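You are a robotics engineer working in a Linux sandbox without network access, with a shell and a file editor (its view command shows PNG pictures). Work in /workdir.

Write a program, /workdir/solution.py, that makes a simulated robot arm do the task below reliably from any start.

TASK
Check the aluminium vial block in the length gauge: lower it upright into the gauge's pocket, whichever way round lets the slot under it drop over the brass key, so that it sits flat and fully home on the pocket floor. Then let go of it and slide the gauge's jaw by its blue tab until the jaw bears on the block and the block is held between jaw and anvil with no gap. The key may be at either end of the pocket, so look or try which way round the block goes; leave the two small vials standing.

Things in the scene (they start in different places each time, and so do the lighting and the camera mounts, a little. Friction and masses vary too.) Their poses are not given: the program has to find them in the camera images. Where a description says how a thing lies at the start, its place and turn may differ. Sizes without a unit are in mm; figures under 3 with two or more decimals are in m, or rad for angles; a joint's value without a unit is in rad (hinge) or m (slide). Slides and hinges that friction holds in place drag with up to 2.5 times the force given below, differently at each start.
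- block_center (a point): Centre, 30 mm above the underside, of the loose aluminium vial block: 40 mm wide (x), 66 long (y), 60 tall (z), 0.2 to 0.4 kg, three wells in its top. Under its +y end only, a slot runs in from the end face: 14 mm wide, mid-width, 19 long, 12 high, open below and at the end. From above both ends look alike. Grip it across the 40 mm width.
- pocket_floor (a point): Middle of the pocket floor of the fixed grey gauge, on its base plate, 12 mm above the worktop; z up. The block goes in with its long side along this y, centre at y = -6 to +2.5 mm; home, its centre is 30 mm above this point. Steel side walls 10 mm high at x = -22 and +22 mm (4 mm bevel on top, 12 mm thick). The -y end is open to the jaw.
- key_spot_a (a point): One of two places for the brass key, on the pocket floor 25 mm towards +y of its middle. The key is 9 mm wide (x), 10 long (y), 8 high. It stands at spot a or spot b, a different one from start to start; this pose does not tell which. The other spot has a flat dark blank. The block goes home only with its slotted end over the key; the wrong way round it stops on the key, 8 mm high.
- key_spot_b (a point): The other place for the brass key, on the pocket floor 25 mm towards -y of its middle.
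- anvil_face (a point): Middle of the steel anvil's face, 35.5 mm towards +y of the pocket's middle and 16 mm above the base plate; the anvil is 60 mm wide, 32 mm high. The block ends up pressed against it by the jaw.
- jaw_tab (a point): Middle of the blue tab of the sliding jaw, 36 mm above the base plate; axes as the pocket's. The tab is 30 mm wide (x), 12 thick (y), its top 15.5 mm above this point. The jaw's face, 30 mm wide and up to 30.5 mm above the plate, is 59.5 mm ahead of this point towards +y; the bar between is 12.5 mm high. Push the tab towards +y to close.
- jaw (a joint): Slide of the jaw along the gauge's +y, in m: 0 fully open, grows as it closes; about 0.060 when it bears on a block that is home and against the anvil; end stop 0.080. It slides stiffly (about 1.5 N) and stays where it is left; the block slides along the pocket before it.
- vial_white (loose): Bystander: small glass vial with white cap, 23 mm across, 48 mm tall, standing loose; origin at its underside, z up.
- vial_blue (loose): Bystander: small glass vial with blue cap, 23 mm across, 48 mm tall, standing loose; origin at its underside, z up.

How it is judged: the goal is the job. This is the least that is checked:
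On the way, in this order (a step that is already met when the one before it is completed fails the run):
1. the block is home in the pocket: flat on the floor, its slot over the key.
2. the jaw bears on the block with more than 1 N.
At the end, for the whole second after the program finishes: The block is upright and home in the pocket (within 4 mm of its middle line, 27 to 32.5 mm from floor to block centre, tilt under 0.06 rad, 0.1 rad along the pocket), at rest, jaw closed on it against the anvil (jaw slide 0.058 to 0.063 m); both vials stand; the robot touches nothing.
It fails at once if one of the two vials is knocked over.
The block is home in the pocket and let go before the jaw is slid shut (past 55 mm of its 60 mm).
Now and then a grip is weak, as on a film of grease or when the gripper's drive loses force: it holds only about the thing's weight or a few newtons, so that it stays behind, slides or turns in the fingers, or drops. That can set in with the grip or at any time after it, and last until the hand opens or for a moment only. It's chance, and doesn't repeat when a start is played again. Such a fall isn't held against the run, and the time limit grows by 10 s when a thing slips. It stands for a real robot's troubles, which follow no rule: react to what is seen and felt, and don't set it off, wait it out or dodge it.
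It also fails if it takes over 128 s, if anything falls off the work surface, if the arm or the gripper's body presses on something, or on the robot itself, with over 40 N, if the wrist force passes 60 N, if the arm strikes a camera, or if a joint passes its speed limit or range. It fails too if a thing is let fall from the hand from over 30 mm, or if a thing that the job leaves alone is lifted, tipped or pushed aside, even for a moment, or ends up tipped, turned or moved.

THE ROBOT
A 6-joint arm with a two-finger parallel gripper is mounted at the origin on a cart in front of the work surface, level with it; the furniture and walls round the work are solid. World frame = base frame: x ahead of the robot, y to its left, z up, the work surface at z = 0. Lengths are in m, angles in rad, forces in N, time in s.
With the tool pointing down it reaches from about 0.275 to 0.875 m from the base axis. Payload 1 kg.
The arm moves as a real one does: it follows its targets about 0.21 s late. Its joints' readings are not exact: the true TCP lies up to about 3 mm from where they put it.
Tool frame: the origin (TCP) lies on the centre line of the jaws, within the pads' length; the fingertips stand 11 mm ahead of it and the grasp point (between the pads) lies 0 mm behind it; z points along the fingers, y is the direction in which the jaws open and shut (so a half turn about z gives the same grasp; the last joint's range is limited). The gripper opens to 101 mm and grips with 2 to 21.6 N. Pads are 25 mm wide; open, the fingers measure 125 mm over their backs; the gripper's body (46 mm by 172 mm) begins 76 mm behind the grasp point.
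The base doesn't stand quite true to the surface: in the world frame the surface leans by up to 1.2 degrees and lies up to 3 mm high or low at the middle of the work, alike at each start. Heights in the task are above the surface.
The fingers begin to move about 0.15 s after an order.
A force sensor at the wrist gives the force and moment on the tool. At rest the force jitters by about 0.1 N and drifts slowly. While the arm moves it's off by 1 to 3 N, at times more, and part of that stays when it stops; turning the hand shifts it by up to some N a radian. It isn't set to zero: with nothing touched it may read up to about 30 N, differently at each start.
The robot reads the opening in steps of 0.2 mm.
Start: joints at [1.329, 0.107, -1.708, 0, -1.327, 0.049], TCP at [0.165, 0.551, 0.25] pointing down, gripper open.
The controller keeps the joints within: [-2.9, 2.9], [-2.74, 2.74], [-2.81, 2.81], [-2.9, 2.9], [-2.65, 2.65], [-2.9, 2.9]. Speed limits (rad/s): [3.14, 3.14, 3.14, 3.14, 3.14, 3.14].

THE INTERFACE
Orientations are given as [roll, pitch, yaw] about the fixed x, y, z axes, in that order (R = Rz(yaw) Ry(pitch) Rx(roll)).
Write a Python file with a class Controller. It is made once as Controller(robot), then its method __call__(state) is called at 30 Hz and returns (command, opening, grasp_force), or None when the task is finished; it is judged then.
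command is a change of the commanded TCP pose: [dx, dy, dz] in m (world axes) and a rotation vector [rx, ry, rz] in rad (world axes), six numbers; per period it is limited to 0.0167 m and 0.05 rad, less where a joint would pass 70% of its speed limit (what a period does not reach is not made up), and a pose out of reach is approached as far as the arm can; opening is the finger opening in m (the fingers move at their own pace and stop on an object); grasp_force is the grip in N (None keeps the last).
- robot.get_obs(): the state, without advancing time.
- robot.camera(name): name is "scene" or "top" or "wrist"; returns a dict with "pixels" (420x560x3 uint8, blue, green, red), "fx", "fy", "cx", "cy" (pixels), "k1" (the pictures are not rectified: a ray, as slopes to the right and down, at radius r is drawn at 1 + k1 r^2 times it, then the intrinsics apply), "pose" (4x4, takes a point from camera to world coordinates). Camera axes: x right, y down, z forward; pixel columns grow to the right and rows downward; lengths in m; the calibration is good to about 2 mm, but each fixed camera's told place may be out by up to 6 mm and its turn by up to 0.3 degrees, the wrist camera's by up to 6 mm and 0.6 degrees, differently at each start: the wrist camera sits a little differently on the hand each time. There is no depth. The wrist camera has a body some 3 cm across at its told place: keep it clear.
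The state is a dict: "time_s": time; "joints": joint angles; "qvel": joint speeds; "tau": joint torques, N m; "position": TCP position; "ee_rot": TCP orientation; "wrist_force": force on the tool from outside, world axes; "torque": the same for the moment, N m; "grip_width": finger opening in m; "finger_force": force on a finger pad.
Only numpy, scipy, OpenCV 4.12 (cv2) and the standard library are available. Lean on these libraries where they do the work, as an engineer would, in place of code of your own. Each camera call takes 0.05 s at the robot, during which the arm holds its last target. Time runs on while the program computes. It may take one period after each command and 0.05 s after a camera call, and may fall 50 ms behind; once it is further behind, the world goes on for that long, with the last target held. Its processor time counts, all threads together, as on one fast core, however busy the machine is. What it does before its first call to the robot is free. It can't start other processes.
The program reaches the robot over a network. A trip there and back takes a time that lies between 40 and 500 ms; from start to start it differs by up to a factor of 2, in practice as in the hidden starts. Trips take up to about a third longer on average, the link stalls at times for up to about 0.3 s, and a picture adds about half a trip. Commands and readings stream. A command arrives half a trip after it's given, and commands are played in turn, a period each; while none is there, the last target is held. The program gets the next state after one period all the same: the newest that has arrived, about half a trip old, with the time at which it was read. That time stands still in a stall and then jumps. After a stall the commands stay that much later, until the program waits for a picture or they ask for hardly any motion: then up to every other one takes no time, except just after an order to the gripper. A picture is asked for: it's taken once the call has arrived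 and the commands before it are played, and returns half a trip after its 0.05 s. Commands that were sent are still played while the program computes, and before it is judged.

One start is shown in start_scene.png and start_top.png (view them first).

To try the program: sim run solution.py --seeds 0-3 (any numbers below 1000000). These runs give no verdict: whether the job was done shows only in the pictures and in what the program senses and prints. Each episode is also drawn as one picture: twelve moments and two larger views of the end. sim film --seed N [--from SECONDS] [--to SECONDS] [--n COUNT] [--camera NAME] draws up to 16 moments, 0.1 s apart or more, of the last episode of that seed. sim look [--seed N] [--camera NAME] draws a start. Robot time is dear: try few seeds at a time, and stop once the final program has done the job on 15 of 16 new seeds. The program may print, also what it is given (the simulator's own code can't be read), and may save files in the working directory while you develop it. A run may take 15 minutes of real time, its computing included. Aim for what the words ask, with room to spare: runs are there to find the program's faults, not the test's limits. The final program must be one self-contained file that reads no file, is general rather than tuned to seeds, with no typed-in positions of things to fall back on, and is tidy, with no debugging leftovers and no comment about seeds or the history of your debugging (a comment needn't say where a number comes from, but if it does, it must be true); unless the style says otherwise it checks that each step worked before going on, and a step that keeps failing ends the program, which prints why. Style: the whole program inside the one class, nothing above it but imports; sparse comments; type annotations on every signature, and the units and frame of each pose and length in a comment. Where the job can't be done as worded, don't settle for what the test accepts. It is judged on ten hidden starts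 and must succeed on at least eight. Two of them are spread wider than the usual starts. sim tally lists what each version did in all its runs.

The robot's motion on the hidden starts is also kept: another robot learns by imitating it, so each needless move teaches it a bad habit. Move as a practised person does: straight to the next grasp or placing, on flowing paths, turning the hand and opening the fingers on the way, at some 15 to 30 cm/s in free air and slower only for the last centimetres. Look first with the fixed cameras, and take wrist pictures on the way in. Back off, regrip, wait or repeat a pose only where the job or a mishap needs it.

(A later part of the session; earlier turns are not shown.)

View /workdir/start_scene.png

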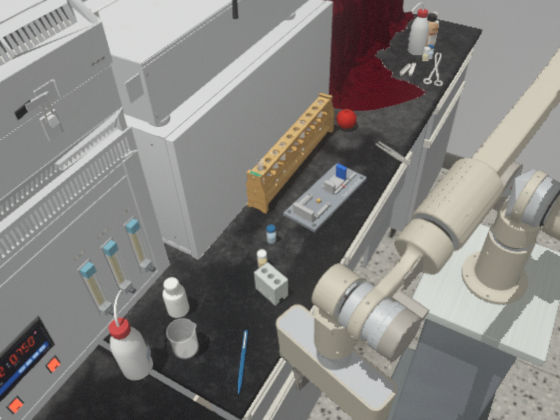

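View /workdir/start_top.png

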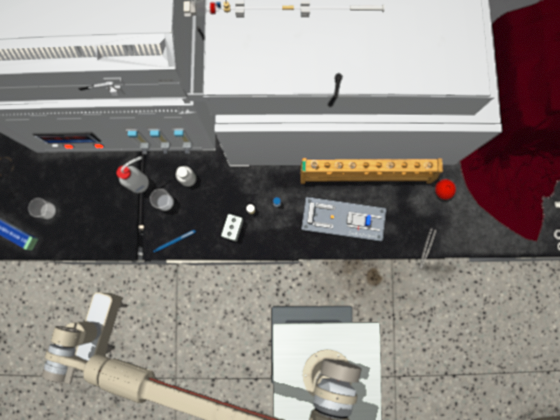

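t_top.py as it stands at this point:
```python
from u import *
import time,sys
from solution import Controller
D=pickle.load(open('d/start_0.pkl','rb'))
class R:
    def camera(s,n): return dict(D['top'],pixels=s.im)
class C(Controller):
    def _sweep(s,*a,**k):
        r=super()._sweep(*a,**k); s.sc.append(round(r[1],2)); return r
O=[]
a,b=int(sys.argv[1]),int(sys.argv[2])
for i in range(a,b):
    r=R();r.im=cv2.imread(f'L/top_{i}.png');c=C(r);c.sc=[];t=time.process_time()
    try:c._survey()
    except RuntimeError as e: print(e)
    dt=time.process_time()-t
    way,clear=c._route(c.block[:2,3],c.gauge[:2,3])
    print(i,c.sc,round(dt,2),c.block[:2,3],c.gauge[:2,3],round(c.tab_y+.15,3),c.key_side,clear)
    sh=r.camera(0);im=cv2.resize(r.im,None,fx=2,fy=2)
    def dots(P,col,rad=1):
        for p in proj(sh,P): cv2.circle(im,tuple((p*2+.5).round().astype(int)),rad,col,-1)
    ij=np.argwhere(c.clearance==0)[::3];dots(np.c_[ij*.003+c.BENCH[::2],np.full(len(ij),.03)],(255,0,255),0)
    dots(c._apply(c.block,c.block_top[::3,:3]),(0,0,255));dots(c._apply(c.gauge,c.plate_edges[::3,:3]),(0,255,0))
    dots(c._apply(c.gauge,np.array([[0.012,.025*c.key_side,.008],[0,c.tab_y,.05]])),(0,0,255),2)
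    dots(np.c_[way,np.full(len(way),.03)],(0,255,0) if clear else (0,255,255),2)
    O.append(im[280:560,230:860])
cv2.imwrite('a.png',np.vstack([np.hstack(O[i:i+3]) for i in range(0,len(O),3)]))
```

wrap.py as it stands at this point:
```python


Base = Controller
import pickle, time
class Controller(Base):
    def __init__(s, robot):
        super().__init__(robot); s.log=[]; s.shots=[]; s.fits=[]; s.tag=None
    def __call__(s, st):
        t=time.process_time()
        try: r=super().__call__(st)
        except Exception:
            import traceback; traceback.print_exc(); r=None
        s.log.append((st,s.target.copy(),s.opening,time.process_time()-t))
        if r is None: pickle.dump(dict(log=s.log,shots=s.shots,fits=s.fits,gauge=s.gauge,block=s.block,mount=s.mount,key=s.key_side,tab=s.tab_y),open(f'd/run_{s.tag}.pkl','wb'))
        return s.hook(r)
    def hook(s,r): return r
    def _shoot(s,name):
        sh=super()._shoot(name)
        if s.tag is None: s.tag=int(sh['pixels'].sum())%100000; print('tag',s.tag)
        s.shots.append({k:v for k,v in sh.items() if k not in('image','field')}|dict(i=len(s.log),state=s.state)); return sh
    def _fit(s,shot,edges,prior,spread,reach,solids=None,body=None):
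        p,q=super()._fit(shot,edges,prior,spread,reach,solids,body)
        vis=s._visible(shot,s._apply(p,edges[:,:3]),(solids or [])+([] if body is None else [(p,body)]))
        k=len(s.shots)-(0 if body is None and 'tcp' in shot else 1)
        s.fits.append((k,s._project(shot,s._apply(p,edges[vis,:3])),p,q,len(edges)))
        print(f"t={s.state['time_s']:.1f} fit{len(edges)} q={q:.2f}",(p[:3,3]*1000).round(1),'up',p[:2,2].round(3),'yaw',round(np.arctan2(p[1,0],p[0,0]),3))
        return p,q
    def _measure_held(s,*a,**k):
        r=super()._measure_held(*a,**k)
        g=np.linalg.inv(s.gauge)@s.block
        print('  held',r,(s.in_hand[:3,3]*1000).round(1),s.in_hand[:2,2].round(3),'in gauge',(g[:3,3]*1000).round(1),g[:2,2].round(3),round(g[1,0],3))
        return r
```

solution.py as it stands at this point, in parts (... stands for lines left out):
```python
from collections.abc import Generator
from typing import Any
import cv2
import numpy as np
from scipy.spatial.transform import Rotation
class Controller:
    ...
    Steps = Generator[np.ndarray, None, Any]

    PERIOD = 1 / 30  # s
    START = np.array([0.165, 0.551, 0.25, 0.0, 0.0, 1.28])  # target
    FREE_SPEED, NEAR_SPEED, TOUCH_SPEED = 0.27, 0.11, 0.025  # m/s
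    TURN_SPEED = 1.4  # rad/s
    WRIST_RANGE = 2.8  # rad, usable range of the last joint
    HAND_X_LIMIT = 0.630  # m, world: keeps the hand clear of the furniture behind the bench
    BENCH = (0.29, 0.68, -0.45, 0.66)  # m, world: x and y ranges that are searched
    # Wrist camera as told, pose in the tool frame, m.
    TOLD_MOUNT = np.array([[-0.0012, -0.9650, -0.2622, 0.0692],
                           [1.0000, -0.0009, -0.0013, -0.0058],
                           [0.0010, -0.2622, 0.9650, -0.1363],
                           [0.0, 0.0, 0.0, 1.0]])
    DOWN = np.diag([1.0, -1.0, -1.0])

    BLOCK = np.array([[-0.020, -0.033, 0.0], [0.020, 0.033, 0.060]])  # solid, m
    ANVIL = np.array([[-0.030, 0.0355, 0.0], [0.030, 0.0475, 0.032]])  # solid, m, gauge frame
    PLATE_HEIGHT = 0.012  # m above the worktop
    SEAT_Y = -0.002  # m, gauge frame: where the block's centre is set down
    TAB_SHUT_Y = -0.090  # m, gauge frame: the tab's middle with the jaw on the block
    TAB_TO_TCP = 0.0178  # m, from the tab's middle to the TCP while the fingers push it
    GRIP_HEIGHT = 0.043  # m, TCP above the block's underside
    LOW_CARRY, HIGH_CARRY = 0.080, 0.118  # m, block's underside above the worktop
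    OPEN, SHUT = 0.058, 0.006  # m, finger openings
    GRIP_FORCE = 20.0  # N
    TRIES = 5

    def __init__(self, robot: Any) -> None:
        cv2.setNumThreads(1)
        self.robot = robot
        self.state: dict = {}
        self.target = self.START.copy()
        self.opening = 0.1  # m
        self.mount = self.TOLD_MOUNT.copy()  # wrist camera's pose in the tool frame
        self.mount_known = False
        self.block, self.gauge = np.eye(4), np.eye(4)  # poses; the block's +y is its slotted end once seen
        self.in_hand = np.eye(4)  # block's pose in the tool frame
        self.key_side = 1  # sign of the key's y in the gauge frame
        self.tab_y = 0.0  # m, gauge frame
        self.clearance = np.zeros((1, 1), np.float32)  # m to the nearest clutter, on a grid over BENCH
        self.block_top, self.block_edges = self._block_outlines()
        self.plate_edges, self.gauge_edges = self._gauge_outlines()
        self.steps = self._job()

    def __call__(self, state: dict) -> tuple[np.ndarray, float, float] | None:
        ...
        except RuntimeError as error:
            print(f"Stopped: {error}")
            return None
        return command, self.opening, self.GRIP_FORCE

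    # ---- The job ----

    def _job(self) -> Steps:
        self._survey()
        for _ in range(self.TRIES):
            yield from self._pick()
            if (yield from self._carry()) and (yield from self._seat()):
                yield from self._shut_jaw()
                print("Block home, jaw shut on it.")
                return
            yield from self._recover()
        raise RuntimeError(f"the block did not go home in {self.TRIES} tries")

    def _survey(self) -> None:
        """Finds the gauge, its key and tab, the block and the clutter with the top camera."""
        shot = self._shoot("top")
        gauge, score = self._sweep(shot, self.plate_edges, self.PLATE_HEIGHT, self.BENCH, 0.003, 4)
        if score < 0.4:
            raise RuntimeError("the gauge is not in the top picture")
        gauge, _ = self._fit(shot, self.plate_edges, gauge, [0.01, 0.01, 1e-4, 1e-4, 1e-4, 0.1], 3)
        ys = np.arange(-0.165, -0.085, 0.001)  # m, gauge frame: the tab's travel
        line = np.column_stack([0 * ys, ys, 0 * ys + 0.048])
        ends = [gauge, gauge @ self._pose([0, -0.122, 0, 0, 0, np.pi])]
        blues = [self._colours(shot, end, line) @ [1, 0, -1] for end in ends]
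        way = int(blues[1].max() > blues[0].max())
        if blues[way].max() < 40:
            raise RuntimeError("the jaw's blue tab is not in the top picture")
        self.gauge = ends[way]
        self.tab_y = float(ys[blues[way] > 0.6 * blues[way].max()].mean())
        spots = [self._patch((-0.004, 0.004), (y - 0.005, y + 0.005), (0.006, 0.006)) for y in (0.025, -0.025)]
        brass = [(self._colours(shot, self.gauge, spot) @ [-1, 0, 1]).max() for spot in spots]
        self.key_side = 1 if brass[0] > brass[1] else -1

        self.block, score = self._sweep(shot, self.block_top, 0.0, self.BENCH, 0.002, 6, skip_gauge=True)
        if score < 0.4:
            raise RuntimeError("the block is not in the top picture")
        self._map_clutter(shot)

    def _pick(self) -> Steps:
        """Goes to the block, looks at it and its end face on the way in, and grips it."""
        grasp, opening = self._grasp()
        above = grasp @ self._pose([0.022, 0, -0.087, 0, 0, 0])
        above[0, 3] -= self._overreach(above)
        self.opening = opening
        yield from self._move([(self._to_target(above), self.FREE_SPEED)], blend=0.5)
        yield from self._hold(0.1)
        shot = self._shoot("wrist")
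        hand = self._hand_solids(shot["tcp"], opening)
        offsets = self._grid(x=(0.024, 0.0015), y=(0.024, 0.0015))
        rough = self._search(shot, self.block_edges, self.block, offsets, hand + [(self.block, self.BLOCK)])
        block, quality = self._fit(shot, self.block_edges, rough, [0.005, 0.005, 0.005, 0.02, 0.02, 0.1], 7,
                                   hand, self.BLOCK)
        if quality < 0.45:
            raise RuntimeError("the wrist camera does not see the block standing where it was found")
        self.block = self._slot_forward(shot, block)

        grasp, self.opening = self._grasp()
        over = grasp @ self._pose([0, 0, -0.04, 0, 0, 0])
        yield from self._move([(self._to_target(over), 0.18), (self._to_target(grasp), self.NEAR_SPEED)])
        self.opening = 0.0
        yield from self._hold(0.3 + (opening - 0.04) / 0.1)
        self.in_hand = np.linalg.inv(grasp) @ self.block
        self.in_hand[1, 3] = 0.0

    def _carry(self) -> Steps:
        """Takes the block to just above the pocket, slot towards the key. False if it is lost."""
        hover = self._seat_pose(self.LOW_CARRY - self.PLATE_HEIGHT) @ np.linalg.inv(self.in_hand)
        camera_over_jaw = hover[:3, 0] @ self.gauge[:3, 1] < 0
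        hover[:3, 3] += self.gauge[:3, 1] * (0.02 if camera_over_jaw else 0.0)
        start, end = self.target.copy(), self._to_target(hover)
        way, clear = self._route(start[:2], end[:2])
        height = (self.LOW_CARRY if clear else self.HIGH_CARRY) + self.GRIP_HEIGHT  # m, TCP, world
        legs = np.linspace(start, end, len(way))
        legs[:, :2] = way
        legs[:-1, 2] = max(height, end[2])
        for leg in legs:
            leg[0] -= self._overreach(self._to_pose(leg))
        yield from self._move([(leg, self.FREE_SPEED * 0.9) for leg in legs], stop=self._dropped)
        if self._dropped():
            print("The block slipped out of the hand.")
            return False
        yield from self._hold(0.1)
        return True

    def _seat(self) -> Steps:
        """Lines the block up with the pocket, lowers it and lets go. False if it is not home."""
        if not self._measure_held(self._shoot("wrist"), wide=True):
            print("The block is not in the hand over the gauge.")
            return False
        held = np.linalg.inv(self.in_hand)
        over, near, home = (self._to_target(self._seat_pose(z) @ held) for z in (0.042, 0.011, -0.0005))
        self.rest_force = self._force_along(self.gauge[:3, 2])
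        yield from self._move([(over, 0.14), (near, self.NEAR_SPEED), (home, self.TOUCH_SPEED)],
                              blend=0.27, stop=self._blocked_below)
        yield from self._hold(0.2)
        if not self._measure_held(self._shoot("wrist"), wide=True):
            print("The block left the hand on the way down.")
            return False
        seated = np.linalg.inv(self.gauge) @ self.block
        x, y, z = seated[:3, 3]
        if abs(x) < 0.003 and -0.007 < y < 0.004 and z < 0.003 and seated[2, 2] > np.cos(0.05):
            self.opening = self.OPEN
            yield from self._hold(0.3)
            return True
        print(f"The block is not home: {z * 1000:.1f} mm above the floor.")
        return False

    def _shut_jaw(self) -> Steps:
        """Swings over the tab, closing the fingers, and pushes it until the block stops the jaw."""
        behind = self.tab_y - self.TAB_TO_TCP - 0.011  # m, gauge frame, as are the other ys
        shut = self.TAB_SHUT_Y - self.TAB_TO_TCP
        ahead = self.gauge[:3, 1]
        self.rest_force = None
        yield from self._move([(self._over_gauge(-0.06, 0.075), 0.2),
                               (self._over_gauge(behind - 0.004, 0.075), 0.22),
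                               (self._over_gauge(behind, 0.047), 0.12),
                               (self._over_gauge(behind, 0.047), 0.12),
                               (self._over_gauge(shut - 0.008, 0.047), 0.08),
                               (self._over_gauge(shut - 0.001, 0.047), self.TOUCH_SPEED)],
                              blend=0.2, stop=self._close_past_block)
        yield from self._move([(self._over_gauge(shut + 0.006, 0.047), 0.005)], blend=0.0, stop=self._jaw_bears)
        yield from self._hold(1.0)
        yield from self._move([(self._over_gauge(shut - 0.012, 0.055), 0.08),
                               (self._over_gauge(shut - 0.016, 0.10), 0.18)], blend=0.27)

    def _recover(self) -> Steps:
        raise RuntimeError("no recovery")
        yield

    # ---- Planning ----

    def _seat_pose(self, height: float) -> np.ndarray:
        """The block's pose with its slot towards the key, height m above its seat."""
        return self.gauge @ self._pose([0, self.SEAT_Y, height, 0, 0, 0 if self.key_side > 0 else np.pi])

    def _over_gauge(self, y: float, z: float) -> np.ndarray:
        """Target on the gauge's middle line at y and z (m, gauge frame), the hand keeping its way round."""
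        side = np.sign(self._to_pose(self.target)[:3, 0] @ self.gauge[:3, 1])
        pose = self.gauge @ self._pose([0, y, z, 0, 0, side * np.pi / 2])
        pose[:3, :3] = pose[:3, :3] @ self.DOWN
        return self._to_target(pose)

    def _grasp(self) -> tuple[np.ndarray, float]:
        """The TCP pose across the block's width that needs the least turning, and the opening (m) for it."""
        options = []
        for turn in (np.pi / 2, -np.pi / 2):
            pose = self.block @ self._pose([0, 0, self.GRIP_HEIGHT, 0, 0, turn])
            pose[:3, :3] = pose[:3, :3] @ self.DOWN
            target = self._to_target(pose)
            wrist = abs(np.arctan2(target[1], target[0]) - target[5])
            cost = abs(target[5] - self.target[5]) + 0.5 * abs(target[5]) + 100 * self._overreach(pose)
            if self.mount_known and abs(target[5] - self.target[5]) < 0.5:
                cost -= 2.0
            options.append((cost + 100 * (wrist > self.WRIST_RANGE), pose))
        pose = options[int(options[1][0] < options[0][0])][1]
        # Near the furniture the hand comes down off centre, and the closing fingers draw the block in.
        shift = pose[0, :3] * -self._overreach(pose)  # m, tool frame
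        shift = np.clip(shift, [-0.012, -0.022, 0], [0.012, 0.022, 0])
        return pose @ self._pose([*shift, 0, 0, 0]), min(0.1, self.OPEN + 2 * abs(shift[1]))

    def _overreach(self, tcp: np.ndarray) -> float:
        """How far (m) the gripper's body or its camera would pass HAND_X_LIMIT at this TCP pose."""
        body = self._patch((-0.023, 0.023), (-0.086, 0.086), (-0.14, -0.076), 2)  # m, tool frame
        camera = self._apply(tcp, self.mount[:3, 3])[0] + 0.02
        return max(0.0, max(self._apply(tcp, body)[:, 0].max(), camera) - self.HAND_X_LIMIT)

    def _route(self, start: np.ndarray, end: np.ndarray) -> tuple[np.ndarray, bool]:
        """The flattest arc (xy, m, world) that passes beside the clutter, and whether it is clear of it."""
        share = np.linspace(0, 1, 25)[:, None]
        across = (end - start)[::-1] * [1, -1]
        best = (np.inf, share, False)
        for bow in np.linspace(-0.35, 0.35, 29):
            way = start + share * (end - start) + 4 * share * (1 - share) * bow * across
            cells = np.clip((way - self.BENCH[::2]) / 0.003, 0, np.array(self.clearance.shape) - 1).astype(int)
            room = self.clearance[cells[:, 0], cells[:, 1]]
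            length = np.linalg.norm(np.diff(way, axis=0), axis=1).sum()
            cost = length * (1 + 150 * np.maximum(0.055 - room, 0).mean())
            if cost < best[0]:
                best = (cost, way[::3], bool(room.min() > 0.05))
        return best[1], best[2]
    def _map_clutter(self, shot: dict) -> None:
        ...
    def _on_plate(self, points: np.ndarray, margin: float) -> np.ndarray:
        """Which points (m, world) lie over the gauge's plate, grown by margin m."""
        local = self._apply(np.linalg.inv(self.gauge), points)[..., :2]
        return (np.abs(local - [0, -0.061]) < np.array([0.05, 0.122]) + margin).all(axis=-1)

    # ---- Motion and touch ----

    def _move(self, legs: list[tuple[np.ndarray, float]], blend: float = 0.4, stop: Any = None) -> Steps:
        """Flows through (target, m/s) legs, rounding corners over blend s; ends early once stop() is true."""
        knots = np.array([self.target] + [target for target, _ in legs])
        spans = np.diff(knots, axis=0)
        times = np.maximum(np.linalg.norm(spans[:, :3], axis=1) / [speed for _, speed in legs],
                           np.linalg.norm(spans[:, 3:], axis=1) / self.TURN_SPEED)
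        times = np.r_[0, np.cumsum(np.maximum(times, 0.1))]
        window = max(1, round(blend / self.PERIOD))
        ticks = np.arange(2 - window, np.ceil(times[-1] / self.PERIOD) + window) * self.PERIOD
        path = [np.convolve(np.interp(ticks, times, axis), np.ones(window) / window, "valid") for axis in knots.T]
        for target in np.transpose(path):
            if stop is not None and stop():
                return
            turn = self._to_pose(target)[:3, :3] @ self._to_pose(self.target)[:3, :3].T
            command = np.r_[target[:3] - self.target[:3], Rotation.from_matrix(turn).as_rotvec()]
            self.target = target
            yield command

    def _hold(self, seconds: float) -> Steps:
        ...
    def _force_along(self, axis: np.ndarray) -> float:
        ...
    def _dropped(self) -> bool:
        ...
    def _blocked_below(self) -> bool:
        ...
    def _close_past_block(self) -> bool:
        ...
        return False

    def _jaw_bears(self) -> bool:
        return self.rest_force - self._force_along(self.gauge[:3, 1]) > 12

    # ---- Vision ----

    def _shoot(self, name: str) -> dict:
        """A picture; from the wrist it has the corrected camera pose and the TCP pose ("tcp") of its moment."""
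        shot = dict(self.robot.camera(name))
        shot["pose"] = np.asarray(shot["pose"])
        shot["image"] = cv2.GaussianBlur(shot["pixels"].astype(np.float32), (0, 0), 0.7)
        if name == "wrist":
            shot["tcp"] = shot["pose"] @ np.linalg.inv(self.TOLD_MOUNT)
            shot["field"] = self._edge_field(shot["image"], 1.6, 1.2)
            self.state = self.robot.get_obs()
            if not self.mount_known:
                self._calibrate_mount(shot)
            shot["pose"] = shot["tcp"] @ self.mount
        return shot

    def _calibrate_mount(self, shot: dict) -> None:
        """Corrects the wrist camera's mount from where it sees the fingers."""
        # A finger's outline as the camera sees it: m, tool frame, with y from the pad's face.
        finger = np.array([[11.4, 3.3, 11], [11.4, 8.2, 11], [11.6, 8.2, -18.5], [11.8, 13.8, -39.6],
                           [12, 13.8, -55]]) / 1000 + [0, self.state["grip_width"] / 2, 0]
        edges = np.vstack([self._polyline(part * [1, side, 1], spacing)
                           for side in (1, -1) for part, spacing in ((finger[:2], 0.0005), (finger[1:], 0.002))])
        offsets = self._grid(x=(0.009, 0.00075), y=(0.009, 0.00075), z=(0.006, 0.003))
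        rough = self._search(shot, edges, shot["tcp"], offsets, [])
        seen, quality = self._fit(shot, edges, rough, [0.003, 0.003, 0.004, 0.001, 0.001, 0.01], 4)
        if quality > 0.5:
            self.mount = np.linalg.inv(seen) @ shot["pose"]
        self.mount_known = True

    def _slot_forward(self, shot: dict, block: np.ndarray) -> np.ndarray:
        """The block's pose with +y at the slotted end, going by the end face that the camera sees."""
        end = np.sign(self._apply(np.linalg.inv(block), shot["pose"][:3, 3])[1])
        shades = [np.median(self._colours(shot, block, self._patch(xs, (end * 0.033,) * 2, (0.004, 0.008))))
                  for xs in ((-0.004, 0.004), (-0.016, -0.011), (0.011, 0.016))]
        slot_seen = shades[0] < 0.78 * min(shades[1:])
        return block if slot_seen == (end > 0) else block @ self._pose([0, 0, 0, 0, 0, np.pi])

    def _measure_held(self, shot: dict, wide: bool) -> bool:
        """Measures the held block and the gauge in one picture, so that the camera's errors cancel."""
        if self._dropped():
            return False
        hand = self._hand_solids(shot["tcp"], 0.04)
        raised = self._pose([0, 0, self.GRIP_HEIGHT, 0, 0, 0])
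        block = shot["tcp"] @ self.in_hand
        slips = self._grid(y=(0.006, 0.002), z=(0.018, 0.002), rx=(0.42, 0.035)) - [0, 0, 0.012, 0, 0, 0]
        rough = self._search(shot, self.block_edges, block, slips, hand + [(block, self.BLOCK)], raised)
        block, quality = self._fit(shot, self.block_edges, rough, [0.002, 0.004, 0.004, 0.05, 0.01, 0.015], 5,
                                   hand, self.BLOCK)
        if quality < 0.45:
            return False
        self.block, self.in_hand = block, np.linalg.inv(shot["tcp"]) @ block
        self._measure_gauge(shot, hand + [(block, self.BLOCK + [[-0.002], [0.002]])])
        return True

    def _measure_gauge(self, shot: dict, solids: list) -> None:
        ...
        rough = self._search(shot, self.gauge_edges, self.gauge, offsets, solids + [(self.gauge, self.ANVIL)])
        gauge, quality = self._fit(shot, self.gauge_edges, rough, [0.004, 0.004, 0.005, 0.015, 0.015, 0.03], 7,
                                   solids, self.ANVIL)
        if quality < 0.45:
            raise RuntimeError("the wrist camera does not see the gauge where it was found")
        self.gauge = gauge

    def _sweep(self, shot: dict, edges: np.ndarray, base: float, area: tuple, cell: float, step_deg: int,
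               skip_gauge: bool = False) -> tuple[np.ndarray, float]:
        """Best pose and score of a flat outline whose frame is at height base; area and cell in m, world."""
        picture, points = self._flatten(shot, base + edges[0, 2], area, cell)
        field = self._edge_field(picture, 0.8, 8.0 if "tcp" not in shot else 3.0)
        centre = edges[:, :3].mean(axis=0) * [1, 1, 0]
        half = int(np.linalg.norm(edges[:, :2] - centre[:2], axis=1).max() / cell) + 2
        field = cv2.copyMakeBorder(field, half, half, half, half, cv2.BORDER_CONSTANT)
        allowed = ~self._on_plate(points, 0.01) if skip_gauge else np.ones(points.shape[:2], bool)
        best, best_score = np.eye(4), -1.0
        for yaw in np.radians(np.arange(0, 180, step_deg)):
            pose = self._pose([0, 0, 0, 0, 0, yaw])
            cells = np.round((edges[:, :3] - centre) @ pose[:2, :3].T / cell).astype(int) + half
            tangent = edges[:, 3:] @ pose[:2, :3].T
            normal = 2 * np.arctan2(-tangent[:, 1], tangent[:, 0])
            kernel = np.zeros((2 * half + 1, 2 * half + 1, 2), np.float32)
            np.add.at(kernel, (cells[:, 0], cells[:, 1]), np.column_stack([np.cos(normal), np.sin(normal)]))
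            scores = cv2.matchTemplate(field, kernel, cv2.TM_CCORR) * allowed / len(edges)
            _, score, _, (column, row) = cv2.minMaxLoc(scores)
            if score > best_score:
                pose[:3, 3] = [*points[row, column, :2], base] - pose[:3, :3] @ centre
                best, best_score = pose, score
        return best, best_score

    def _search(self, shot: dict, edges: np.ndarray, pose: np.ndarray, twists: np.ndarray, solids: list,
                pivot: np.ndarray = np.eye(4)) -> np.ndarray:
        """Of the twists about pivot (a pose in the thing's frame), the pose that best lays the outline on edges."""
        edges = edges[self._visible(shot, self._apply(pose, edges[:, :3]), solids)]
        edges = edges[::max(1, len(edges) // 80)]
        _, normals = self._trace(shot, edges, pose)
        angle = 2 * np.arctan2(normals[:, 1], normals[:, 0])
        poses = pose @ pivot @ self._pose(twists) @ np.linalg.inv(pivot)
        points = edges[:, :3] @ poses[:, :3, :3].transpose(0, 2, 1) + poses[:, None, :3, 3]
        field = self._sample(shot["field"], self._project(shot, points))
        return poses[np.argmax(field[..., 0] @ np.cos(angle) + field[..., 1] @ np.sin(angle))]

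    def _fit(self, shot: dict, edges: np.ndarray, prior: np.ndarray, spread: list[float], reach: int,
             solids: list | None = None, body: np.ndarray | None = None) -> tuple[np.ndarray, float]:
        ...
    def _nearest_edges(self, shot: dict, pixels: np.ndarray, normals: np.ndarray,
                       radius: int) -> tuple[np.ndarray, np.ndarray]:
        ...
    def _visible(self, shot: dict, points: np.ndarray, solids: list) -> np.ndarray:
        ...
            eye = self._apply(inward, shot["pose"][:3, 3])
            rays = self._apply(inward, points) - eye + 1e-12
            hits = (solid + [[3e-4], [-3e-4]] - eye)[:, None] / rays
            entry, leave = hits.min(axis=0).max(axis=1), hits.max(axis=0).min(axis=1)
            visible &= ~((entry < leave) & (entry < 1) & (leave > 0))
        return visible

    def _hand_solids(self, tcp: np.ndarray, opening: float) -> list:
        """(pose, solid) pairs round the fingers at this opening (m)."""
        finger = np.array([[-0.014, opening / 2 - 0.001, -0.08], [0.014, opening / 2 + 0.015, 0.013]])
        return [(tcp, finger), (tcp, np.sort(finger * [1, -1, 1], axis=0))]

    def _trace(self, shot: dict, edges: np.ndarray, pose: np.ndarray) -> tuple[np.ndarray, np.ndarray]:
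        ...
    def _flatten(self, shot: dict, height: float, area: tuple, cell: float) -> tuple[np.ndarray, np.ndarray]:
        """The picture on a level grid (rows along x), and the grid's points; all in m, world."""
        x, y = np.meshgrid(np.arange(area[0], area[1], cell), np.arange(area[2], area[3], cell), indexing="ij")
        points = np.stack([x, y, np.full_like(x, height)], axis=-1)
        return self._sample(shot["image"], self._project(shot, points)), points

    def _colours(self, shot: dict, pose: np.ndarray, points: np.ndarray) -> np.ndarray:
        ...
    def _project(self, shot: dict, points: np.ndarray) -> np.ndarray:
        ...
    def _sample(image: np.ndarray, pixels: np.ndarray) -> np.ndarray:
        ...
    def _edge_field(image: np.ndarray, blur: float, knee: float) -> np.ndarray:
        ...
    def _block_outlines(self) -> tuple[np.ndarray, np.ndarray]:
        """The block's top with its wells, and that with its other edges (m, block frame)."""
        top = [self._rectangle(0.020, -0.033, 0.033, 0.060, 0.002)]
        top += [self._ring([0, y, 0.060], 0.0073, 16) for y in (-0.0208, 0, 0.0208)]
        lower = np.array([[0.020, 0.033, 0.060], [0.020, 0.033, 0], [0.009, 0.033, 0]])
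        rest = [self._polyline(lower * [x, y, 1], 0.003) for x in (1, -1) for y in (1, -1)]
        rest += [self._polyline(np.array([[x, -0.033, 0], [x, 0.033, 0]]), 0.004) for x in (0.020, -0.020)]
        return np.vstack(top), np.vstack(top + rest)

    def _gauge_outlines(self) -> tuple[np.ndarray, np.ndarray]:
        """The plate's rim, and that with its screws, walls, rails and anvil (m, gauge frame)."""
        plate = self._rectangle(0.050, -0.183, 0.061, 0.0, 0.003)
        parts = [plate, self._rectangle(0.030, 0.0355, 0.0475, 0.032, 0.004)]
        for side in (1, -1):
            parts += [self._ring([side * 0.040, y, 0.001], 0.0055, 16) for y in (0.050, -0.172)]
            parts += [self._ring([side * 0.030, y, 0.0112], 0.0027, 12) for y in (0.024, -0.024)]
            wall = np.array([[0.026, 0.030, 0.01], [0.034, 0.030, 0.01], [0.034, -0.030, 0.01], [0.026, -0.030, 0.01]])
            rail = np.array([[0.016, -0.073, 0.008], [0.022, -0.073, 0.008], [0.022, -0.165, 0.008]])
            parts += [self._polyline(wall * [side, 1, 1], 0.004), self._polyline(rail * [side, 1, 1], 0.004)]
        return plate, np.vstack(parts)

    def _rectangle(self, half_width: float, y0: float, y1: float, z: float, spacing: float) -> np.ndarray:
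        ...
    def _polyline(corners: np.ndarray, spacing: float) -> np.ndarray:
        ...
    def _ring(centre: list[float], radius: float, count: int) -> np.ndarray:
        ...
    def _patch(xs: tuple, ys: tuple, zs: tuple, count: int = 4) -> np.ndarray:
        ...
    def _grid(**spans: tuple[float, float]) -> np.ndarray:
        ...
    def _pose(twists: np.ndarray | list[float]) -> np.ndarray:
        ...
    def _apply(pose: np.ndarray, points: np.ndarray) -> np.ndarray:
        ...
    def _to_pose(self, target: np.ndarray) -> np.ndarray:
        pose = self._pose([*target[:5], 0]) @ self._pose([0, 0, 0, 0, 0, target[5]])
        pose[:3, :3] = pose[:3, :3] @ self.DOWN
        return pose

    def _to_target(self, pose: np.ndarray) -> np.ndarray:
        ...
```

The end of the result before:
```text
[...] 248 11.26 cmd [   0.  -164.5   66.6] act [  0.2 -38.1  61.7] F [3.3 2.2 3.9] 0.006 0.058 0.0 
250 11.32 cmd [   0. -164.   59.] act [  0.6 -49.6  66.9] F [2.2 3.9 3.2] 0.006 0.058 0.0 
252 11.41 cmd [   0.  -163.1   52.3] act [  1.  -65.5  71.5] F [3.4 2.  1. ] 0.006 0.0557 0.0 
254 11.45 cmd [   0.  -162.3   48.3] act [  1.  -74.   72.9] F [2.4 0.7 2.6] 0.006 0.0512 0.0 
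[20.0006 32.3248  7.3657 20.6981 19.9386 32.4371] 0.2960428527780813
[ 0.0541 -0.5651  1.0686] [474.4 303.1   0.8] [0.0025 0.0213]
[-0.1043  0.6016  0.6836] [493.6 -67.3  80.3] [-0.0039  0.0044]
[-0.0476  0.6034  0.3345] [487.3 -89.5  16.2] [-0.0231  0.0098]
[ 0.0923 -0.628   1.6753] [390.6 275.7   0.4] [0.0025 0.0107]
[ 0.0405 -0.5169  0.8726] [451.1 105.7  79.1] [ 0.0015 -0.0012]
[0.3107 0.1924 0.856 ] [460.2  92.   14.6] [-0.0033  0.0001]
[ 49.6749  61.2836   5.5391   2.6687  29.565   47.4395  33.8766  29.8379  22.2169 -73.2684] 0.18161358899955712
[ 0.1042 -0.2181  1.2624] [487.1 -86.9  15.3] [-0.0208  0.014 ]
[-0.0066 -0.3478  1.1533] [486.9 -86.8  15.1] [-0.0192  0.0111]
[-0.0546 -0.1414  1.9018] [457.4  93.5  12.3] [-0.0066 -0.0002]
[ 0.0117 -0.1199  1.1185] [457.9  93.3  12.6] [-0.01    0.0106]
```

```bash
cd /workdir; cat > ed.py <<'E'
import re
s=open('solution.py').read()
def between(a,b,new):
    global s
    i=s.index(a);j=s.index(b,i);s=s[:i]+new+s[j:]
def rep(a,b):
    global s
    assert s.count(a)==1,(a,s.count(a));s=s.replace(a,b)
rep('''    BENCH = (''','''    # The worktop's plane as a twist of the world frame: the base's lean, measured with the wrist camera.
    SURFACE = [0.0, 0.0, -0.0044, -0.014, -0.013, 0.0]
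    BENCH = (''')
rep("HAND_X_LIMIT = 0.630","HAND_X_LIMIT = 0.633")
rep("TAB_TO_TCP = 0.0178","TAB_TO_TCP = 0.0185")
rep("TRIES = 5","TRIES = 6")
rep("        self.mount_known = False\n","        self.first_look = True\n        self.rest_force = np.zeros(3)  # N, world: the wrist's reading with nothing touched\n")
between("    def _job(","    def _survey(",'''    def _job(self) -> Steps:
        self._survey()
        holding = False
        for _ in range(self.TRIES):
            if not holding:
                yield from self._pick()
            yield from self._carry()
            if not self._dropped():
                yield from self._lower()
            holding = not self._dropped()
            if not holding:
                print("The block slipped out of the hand.")
                yield from self._find_dropped()
            if self._is_home():
                yield from self._shut_jaw(holding)
                print("The block is home and the jaw is shut on it.")
                return
            if holding and self._is_lined_up():
                print("The block stops on the key; turning it round.")
                self.key_side *= -1
        raise RuntimeError(f"the block did not go home in {self.TRIES} tries")

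''')
rep("self.BENCH, 0.003, 4)","self.BENCH, 0.004, 5)")
rep("1e-4, 0.1], 3)","1e-4, 0.1], 4)")
between("    def _pick(","    # ---- Planning",'''    def _pick(self) -> Steps:
        """Goes to the block, looks at it and at its end face on the way in, and grips it."""
        grasp, self.opening = self._grasp(may_turn=True)
        above = self._keep_clear(self._to_target(grasp @ self._pose([0.022, 0, -0.087, 0, 0, 0])))
        yield from self._move([(above, self.FREE_SPEED)], blend=0.5)
        yield from self._hold(0.1)
        shot = self._shoot("wrist")
        if self.first_look:
            self._calibrate_mount(shot)
        block, quality = self._fit_block(shot, self.block, self._grid(x=(0.024, 0.0015), y=(0.024, 0.0015)),
                                         [0.005, 0.005, 0.005, 0.01, 0.01, 0.1])
        if quality < 0.45:
            raise RuntimeError("the wrist camera does not see the block where it was found")
        if self.first_look:  # the top camera is out by about as much at the gauge
            self.gauge[:2, 3] += block[:2, 3] - self.block[:2, 3]
        self.first_look = False
        self.block = block if self._on_plate(block[:3, 3], 0.035) else self._slot_forward(shot, block)

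        grasp, self.opening = self._grasp(may_turn=False)
        over = grasp @ self._pose([0, 0, -0.04, 0, 0, 0])
        self.rest_force = np.array(self.state["wrist_force"])
        for target in self._path([(self._to_target(over), 0.18), (self._to_target(grasp), self.NEAR_SPEED)], 0.33):
            if np.linalg.norm(self._contact()) > 15:
                break
            yield self._step(target)
        closing = 0.15 + (self.opening - 0.04) / 0.11  # s
        self.opening = 0.0
        yield from self._hold(closing)
        self.in_hand = np.linalg.inv(self._to_pose(self.target)) @ self.block
        self.in_hand[1, 3] = 0.0

    def _carry(self) -> Steps:
        """Takes the block to above the pocket, slot towards the key; stops as soon as the hand is empty."""
        hover = self._seat_pose(self.LOW_CARRY - self.PLATE_HEIGHT) @ np.linalg.inv(self.in_hand)
        if hover[:3, 0] @ self.gauge[:3, 1] < 0:  # the camera is on the jaw's side: let it see into the pocket
            hover[:3, 3] += 0.02 * self.gauge[:3, 1]
        end = self._to_target(hover)
        way, clear = self._route(self.target[:2], end[:2])
        knots = np.linspace(self.target, end, len(way))
        knots[:, :2] = way
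        knots[:-1, 2] = end[2] + (0.0 if clear else self.HIGH_CARRY - self.LOW_CARRY)
        for target in self._path([(self._keep_clear(knot), 0.9 * self.FREE_SPEED) for knot in knots], 0.4):
            if self._dropped():
                return
            yield self._step(target)
        yield from self._hold(0.1)
        self._measure_held()

    def _lower(self) -> Steps:
        """Lines the block up with the pocket, sets it down and looks at how it sits."""
        tcp = np.linalg.inv(self.in_hand)
        over, near, home = (self._to_target(self._seat_pose(z) @ tcp) for z in (0.042, 0.011, -0.0003))
        self.rest_force = np.array(self.state["wrist_force"])
        for target in self._path([(over, 0.14), (near, self.NEAR_SPEED), (home, self.TOUCH_SPEED)], 0.27):
            if self._dropped():
                return
            if self._contact() @ self.gauge[:3, 2] > 10:
                break
            yield self._step(target)
        yield from self._hold(0.2)
        self._measure_held()

    def _shut_jaw(self, holding: bool) -> Steps:
        """Lets go of the block and pushes the tab until the jaw is felt to stop where the block should be."""
        self.opening = self.OPEN
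        if holding:
            yield from self._hold(0.27)
        else:
            yield from self._move([(self._over_gauge(-0.06, 0.1), self.FREE_SPEED)])
        for _ in range(3):
            tab_y, force = yield from self._push_tab()
            if abs(tab_y - self.TAB_SHUT_Y) < 0.0035 and force > 8:
                return
            self.tab_y = min(tab_y, self.TAB_SHUT_Y)
        raise RuntimeError(f"the jaw stopped {1000 * (self.TAB_SHUT_Y - tab_y):.1f} mm short of the block's place")

    def _push_tab(self) -> Steps:
        """Swings over the tab, pushes it and draws back. Returns its last y (m, gauge frame) and the force (N)."""
        behind = self.tab_y - self.TAB_TO_TCP - 0.013  # m, gauge frame, as are all ys and heights here
        shut = self.TAB_SHUT_Y - self.TAB_TO_TCP
        inward = np.linalg.inv(self.gauge)
        start = min(-0.06, self._apply(inward, self.target[:3])[1])
        stroke = [(start, 0.075, 0.2), (behind - 0.003, 0.075, 0.22), (behind, 0.047, 0.12), (behind, 0.047, 0.12),
                  (shut - 0.007, 0.047, 0.08), (shut + 0.007, 0.047, 0.03), (shut + 0.022, 0.047, 0.01)]
        free = []  # N, readings taken in the air above the tab
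        for target in self._path([(self._over_gauge(y, z), speed) for y, z, speed in stroke], 0.2):
            _, y, z = self._apply(inward, np.array(self.state["position"]))
            if self._apply(inward, target[:3])[1] < -0.06:
                self.opening = self.SHUT
            if z > 0.066:
                free.append(self.state["wrist_force"])
                self.rest_force = np.mean(free[-10:], axis=0)
            elif free and -self._contact() @ self.gauge[:3, 1] > (9 if y > shut - 0.005 else 20):
                break
            yield self._step(target)

        # Readings come late, so the end of the push is seen while the hand is already leaving.
        reached, force = -np.inf, 0.0
        away = [(self._over_gauge(behind if y < shut - 0.005 else shut - 0.012, 0.05), 0.1)]
        away.append((away[0][0] + [0, 0, 0.05, 0, 0, 0], 0.18))
        for target in self._path(away, 0.27):
            _, y, z = self._apply(inward, np.array(self.state["position"]))
            if z < 0.055:
                reached, force = max(reached, y), max(force, -self._contact() @ self.gauge[:3, 1])
            yield self._step(target)
        return reached + self.TAB_TO_TCP, force

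    def _find_dropped(self) -> Steps:
        """Looks down from above the place where the hand came empty, and finds the block there."""
        lost_at = np.array(self.state["position"])  # m, world
        expected = self._felt_pose() @ self.in_hand
        self.opening = 0.1
        raised = np.r_[self.target[:2], max(self.target[2], 0.13), self.target[3:]]
        view = self._keep_clear(np.r_[lost_at[:2], 0.17, 0, 0, self.target[5]])
        yield from self._move([(raised, self.FREE_SPEED), (view, self.FREE_SPEED)])
        yield from self._hold(0.2)
        shot = self._shoot("wrist")
        area = (lost_at[0] - 0.14, lost_at[0] + 0.14, lost_at[1] - 0.14, lost_at[1] + 0.14)
        leans = self._grid(x=(0.004, 0.002), y=(0.004, 0.002), z=(0.006, 0.006), rx=(0.3, 0.1), ry=(0.3, 0.1))
        fits = [self._fit_block(shot, self._sweep(shot, self.block_top, base, area, 0.002, 6)[0], leans,
                                [0.005, 0.005, 0.008, 0.15, 0.15, 0.1]) for base in (0.0, 0.012, 0.024)]
        block, quality = fits[int(np.argmax([quality for _, quality in fits]))]
        if quality < 0.6:
            raise RuntimeError("the dropped block is not standing below the hand")
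        self.block = block if block[:3, 1] @ expected[:3, 1] > 0 else block @ self.HALF_TURN
        if self._on_plate(block[:3, 3], 0.0):
            self._measure_gauge(shot)

    def _is_lined_up(self) -> bool:
        block = np.linalg.inv(self.gauge) @ self.block
        return abs(block[0, 3]) < 0.0035 and -0.008 < block[1, 3] < 0.005 and abs(block[0, 1]) < 0.08

    def _is_home(self) -> bool:
        block = np.linalg.inv(self.gauge) @ self.block
        return self._is_lined_up() and block[2, 3] < 0.003 and block[2, 2] > np.cos(0.06)

''')
rep('''    DOWN = np.diag([1.0, -1.0, -1.0])
''','''    DOWN = np.diag([1.0, -1.0, -1.0, 1.0])  # turns a frame's z from up to down
    HALF_TURN = np.diag([-1.0, -1.0, 1.0, 1.0])
''')
between("        pose = self.gauge @ self._pose([0, y, z","    def _overreach(",'''        return self._to_target(self.gauge @ self._pose([0, y, z, 0, 0, side * np.pi / 2]) @ self.DOWN)

    def _grasp(self, may_turn: bool) -> tuple[np.ndarray, float]:
        """The TCP pose across the block's width that needs the least turning, and the opening (m) for it."""
        poses = [self.block @ self._pose([0, 0, self.GRIP_HEIGHT, 0, 0, turn]) @ self.DOWN
                 for turn in (np.pi / 2, -np.pi / 2)]
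        costs = []
        for pose in poses:
            x, y, _, _, _, yaw = self._to_target(pose)
            out_of_range = abs(np.arctan2(y, x) - yaw) > self.WRIST_RANGE
            drawbacks = 0.5 * abs(yaw) + 300 * self._overreach(pose) + 100 * out_of_range
            costs.append(abs(yaw - self.target[5]) + may_turn * drawbacks)
        pose = poses[int(np.argmin(costs))]
        # Near the furniture the hand comes down off centre, and the closing fingers draw the block in.
        shift = np.clip(-self._overreach(pose) * pose[0, :3], [-0.012, -0.025, 0], [0.012, 0.025, 0])  # m, tool frame
        return pose @ self._pose([*shift, 0, 0, 0]), max(self.OPEN, 0.05 + 2 * abs(shift[1]))

    def _keep_clear(self, target: np.ndarray) -> np.ndarray:
        return target - [self._overreach(self._to_pose(target)), 0, 0, 0, 0, 0]

''')
between("    def _move(","    def _shoot(",'''    def _path(self, legs: list[tuple[np.ndarray, float]], blend: float) -> np.ndarray:
        """Targets, one a period, along (target, m/s) legs, with ramps and corners rounded over blend s."""
        knots = np.array([self.target] + [target for target, _ in legs])
        spans = np.diff(knots, axis=0)
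        times = np.maximum(np.linalg.norm(spans[:, :3], axis=1) / [speed for _, speed in legs],
                           np.linalg.norm(spans[:, 3:], axis=1) / self.TURN_SPEED)
        times = np.r_[0, np.cumsum(np.maximum(times, 0.08))]
        window = round(blend / self.PERIOD)
        ticks = np.arange(2 - window, np.ceil(times[-1] / self.PERIOD) + window) * self.PERIOD
        return np.column_stack([np.convolve(np.interp(ticks, times, axis), np.ones(window) / window, "valid")
                                for axis in knots.T])

    def _step(self, target: np.ndarray) -> np.ndarray:
        """The command that takes the arm from its present target to this one."""
        turn = self._to_pose(target)[:3, :3] @ self._to_pose(self.target)[:3, :3].T
        command = np.r_[target[:3] - self.target[:3], Rotation.from_matrix(turn).as_rotvec()]
        self.target = target
        return command

    def _move(self, legs: list[tuple[np.ndarray, float]], blend: float = 0.4) -> Steps:
        for target in self._path(legs, blend):
            yield self._step(target)

    def _hold(self, seconds: float) -> Steps:
        for _ in range(round(seconds / self.PERIOD)):
            yield np.zeros(6)

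    def _felt_pose(self) -> np.ndarray:
        turn = Rotation.from_euler("xyz", self.state["ee_rot"]).as_rotvec()
        return self._pose([*self.state["position"], *turn])

    def _contact(self) -> np.ndarray:
        """Force on the tool from what it touches: N, world."""
        return self.state["wrist_force"] - self.rest_force

    def _dropped(self) -> bool:
        return self.state["grip_width"] < 0.033

    # ---- Vision ----

''')
rep('''            self.state = self.robot.get_obs()
            if not self.mount_known:
                self._calibrate_mount(shot)
            shot["pose"] = shot["tcp"] @ self.mount
''','''            shot["pose"] = shot["tcp"] @ self.mount
            self.state = self.robot.get_obs()
''')
rep('''        self.mount_known = True
''','''            shot["pose"] = shot["tcp"] @ self.mount
''')
rep("[12, 13.8, -55]]","[12, 14.6, -52]]")
rep("block @ self._pose([0, 0, 0, 0, 0, np.pi])","block @ self.HALF_TURN")
between("    def _measure_held(","    def _sweep(",'''    def _measure_held(self) -> None:
        """Measures the held block and the gauge in one picture, so that the camera's errors cancel."""
        shot = self._shoot("wrist")
        if self._dropped():
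            return
        slips = self._grid(y=(0.008, 0.002), z=(0.02, 0.002), rx=(0.42, 0.035)) - [0, 0, 0.012, 0, 0, 0]
        block, quality = self._fit_block(shot, shot["tcp"] @ self.in_hand, slips,
                                         [0.002, 0.004, 0.004, 0.05, 0.005, 0.01])
        if quality > 0.45:
            self.in_hand = np.linalg.inv(shot["tcp"]) @ block
        self.block = shot["tcp"] @ self.in_hand
        self._measure_gauge(shot)

    def _fit_block(self, shot: dict, guess: np.ndarray, twists: np.ndarray,
                   spread: list[float]) -> tuple[np.ndarray, float]:
        """The block's pose and its quality, searched over twists about the middle of the guessed block's top."""
        fingers = self._finger_solids(shot["tcp"])
        top = self._pose([0, 0, self.BLOCK[1, 2], 0, 0, 0])
        rough = self._search(shot, self.block_edges, guess, top @ self._pose(twists) @ np.linalg.inv(top),
                             fingers + [(guess, self.BLOCK)])
        return self._fit(shot, self.block_edges, rough, spread, 6, fingers, self.BLOCK)

    def _measure_gauge(self, shot: dict) -> None:
        solids = self._finger_solids(shot["tcp"]) + [(self.block, self.BLOCK + [[-0.002], [0.002]])]
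        moves = self._pose(self._grid(x=(0.021, 0.0015), y=(0.021, 0.0015)))
        rough = self._search(shot, self.gauge_edges, self.gauge, moves, solids + [(self.gauge, self.ANVIL)])
        gauge, quality = self._fit(shot, self.gauge_edges, rough, [0.004, 0.004, 0.005, 0.005, 0.005, 0.03], 7,
                                   solids, self.ANVIL)
        if quality < 0.45:
            raise RuntimeError("the wrist camera does not see the gauge where it was found")
        self.gauge = gauge

''')
rep('''        offsets = self._grid(x=(0.009, 0.00075), y=(0.009, 0.00075), z=(0.006, 0.003))
        rough = self._search(shot, edges, shot["tcp"], offsets, [])''','''        moves = self._pose(self._grid(x=(0.009, 0.00075), y=(0.009, 0.00075), z=(0.006, 0.002)))
        rough = self._search(shot, edges, shot["tcp"], moves, [])''')
between("    def _search(","        edges = edges[self._visible",'''    def _search(self, shot: dict, edges: np.ndarray, pose: np.ndarray, moves: np.ndarray,
                solids: list) -> np.ndarray:
        """The pose after whichever of the moves (poses in its own frame) best lays the outline on edges."""
''')
rep("pose @ pivot @ self._pose(twists) @ np.linalg.inv(pivot)","pose @ moves")
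between("    def _hand_solids(","        return [(tcp, finger)",'''    def _finger_solids(self, tcp: np.ndarray) -> list:
        """(pose, solid) pairs round the fingers at this TCP pose."""
        pad = self.state["grip_width"] / 2  # m, tool frame
        finger = np.array([[-0.014, pad - 0.001, -0.08], [0.014, pad + 0.015, 0.013]])
''')
rep('''            pose = self._pose([0, 0, 0, 0, 0, yaw])
''','''            pose = self._pose(self.SURFACE) @ self._pose([0, 0, 0, 0, 0, yaw])
''')
rep("pose[:3, 3] = [*points[row, column, :2], base] - pose[:3, :3] @ centre","pose[:3, 3] = points[row, column] - pose[:3, :3] @ centre")
rep("centre = edges[:, :3].mean(axis=0) * [1, 1, 0]","centre = edges[:, :3].mean(axis=0)")
rep('''"""Best pose and score of a flat outline whose frame is at height base; area and cell in m, world."""''','''"""Best pose and score of a flat outline whose frame is base m above the worktop; area, cell: m, world."""''')
rep('''"""The picture on a level grid (rows along x), and the grid's points; all in m, world."""''','''"""The picture on a grid (rows along x) height m above the worktop, and the grid's points (m, world)."""''')
rep("points = np.stack([x, y, np.full_like(x, height)], axis=-1)","points = self._apply(self._pose(self.SURFACE), np.stack([x, y, np.full_like(x, height)], axis=-1))")
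rep('''self._rectangle(0.020, -0.033, 0.033, 0.060, 0.002)''','''self._rectangle(0.02035, -0.0329, 0.0329, 0.060, 0.002)''')
rep("0.0073, 16) for y in (-0.0208, 0, 0.0208)","0.0075, 16) for y in (-0.021, 0, 0.021)")
rep("[[0.020, 0.033, 0.060], [0.020, 0.033, 0], [0.009, 0.033, 0]]","[[0.02035, 0.0329, 0.060], [0.0203, 0.033, 0], [0.009, 0.033, 0]]")
rep("(0.050, -0.183, 0.061, 0.0","(0.0497, -0.1833, 0.0613, 0.0")
rep("(0.030, 0.0355, 0.0475, 0.032, 0.004)","(0.0296, 0.0355, 0.0475, 0.032, 0.004)")
rep('''        pose = self._pose([*target[:5], 0]) @ self._pose([0, 0, 0, 0, 0, target[5]])
        pose[:3, :3] = pose[:3, :3] @ self.DOWN
        return pose
''','''        return self._pose([*target[:5], 0]) @ self._pose([0, 0, 0, 0, 0, target[5]]) @ self.DOWN
''')
open('solution.py','w').write(s)
w=open('wrap.py').read()
w=w.replace("k=len(s.shots)-(0 if body is None and 'tcp' in shot else 1)","k=len(s.shots)-1")
w+='''    def _push_tab(s):
        t=s.tab_y;r=yield from super()._push_tab();print('  push',round(t,4),np.round(r,4));return r
    def _slot_forward(s,shot,block):
        end=np.sign(s._apply(np.linalg.inv(block),shot["pose"][:3,3])[1])
        print('  shades',[int(np.median(s._colours(shot,block,s._patch(xs,(end*0.033,)*2,(0.004,0.008))))) for xs in ((-0.004,0.004),(-0.016,-0.011),(0.011,0.016))],'mount',((np.linalg.inv(s.TOLD_MOUNT)@s.mount)[:3,3]*1000).round(1),'told',((np.linalg.inv(s._felt_pose())@shot['tcp'])[:3,3]*1000).round(1))
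        return super()._slot_forward(shot,block)
'''
w=w.replace("super().__init__(robot);","np.set_printoptions(suppress=True);super().__init__(robot);")
open('wrap.py','w').write(w)
E
python3 ed.py && python3 t_top.py 0 36 | awk '{print $1,$2,$3,$4,$(NF-2),$(NF-1)}' | column -c 200; cat solution.py wrap.py > dbg.py; for s in 9 23 28 2; do sim run dbg.py --seeds $s; done
```

```text
seed 9: ran (16.01 s, 0.63 s of it while the program computed)
  peaks (forces smoothed over 0.04 s; joint_speed as a share of its limit): {'wrist_N': 17.4, 'joint_speed': 0.4}
  printed:
    tag 49033
    t=0.0 fit226 q=1.00 [490.4 -30.5  14.4] up [-0.013  0.014] yaw 0.162
    t=3.5 fit76 q=0.90 [536.6 281.6 127.4] up [ 0.008 -0.016] yaw 1.77
    t=3.5 fit268 q=0.90 [557.  252.9   1.1] up [-0.019  0.021] yaw 0.225
      shades [204, 204, 204] mount [-3.5 -0.2  0.4] told [ 2.2 -4.4  0.9]
    t=8.6 fit268 q=0.94 [479.  -10.1  84.1] up [-0.028  0.027] yaw 0.216
    t=8.6 fit448 q=1.00 [482.4 -33.2  14. ] up [-0.014  0.015] yaw 0.154
      held None [-3.2  0.  45.2] [-0.012  0.002] in gauge [ 1.  22.1 70.5] [-0.013  0.014] 0.061
    t=10.5 fit268 q=0.93 [482.7 -35.3  13.7] up [-0.015  0.017] yaw 0.154
    t=10.5 fit448 q=0.97 [482.6 -32.5  14.1] up [-0.012  0.016] yaw 0.157
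      held None [-3.2  0.  45.2] [-0.014  0.002] in gauge [-0.3 -2.8 -0.4] [-0.002  0.002] -0.003
      push -0.1285 [-0.0902 17.0348]
    The block is home and the jaw is shut on it.
seed 9 drawn, picture: /workdir/pics/film_9_9.png
1 run
seed 23: ran (15.27 s, 0.6 s of it while the program computed)
  peaks (forces smoothed over 0.04 s; joint_speed as a share of its limit): {'wrist_N': 18.6, 'joint_speed': 0.22}
  printed:
    tag 44405
    t=0.0 fit226 q=1.00 [424.7 -74.   14.2] up [-0.013  0.014] yaw 2.907
    t=3.5 fit76 q=0.81 [543.5 297.1 132.5] up [ 0.011 -0.017] yaw 1.045
    t=3.5 fit268 q=0.81 [561.6 275.7  -0.7] up [-0.006  0.021] yaw 2.575
      shades [232, 232, 232] mount [-1.9 -2.1  3. ] told [-0.5 -4.1 -0.5]
    t=7.4 fit268 q=0.76 [454.6  48.4  84.9] up [-0.025  0.015] yaw 2.883
    t=7.4 fit448 q=0.94 [452.3  46.4  13.3] up [-0.01   0.025] yaw -0.242
      held None [ 7.6  0.3 43.5] [ 0.    -0.003] in gauge [ 2.9  0.9 71.6] [-0.012 -0.013] 0.016
    t=9.3 fit268 q=0.79 [451.8  44.4  13. ] up [-0.009  0.03 ] yaw 2.899
    t=9.3 fit448 q=0.98 [452.3  46.6  13. ] up [-0.011  0.017] yaw -0.243
      held None [ 7.4  0.3 43.4] [ 0.006 -0.003] in gauge [ 0.  -2.3 -0. ] [-0.001  0.013] 0.0
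      push -0.148 [-0.0891 17.329 ]
    The block is home and the jaw is shut on it.
seed 23 drawn, picture: /workdir/pics/film_10_23.png
1 run
seed 28: ran (16.88 s, 0.63 s of it while the program computed)
  peaks (forces smoothed over 0.04 s; joint_speed as a share of its limit): {'wrist_N': 18.42, 'joint_speed': 0.35}
  printed:
    tag 60949
    t=0.0 fit226 q=1.00 [ 448.6 -112.2   15.1] up [-0.013  0.014] yaw 2.865
    t=3.4 fit76 q=0.87 [431.7 496.2 116.3] up [ 0.006 -0.021] yaw 2.072
    t=3.4 fit268 q=0.94 [455.3 465.8  -3.8] up [-0.018  0.024] yaw 0.541
      shades [152, 148, 153] mount [ 1.4  3.3 -3.1] told [ 1.5 -6.3  2.5]
    t=8.7 fit268 q=0.95 [478.5  -0.9  86.2] up [-0.021  0.001] yaw 2.876
    t=8.7 fit448 q=0.92 [481.9  -1.9  14.5] up [-0.011  0.014] yaw -0.292
      held None [-0.3  0.  44.3] [-0.014  0.   ] in gauge [-2.6 -0.7 71.8] [-0.006 -0.016] -0.026
    t=10.9 fit268 q=0.81 [481.4  -4.   14.4] up [-0.013  0.015] yaw 2.85
    t=10.9 fit448 q=0.90 [481.8  -2.5  14.4] up [-0.014  0.012] yaw -0.291
      held None [-0.3  0.1 44.3] [-0.014 -0.002] in gauge [ 0.1 -1.5 -0. ] [0.    0.004] 0.001
      push -0.1325 [-0.0892 19.3355]
    The block is home and the jaw is shut on it.
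seed 28 drawn, picture: /workdir/pics/film_11_28.png
1 run
seed 2: ran (14.94 s, 0.57 s of it while the program computed)
  peaks (forces smoothed over 0.04 s; joint_speed as a share of its limit): {'wrist_N': 18.74, 'joint_speed': 0.36}
  printed:
    tag 74310
    t=0.0 fit226 q=1.00 [440.5 -82.6  14.5] up [-0.013  0.014] yaw 2.895
    t=3.4 fit76 q=0.87 [529.9 357.8 126.2] up [ 0.01  -0.016] yaw 0.427
    t=3.4 fit268 q=0.90 [516.2 342.4  -2.7] up [-0.007  0.017] yaw 2.029
      shades [142, 138, 143] mount [-2.3 -3.5 -3.2] told [-4.5 -4.1 -0.9]
    t=7.5 fit268 q=0.95 [460.5  35.5  81. ] up [-0.027  0.   ] yaw 2.876
    t=7.5 fit448 q=0.96 [465.2  33.3  13.2] up [-0.01   0.011] yaw -0.254
      held None [-0.4  0.2 46.6] [-0.015 -0.003] in gauge [-4.3  0.4 67.9] [-0.013 -0.014] 0.011
    t=9.4 fit268 q=0.84 [464.7  31.5  13. ] up [-0.011  0.009] yaw 2.888
    t=9.4 fit448 q=0.92 [465.1  33.6  13.1] up [-0.016  0.006] yaw -0.253
      held None [-0.2  0.2 46.6] [-0.017 -0.002] in gauge [ 0.2 -2.2 -0.1] [0.004 0.004] 0.0
      push -0.1285 [-0.089  18.3761]
    The block is home and the jaw is shut on it.
seed 2 drawn, picture: /workdir/pics/film_12_2.png
1 run
bash: column: command not found
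```

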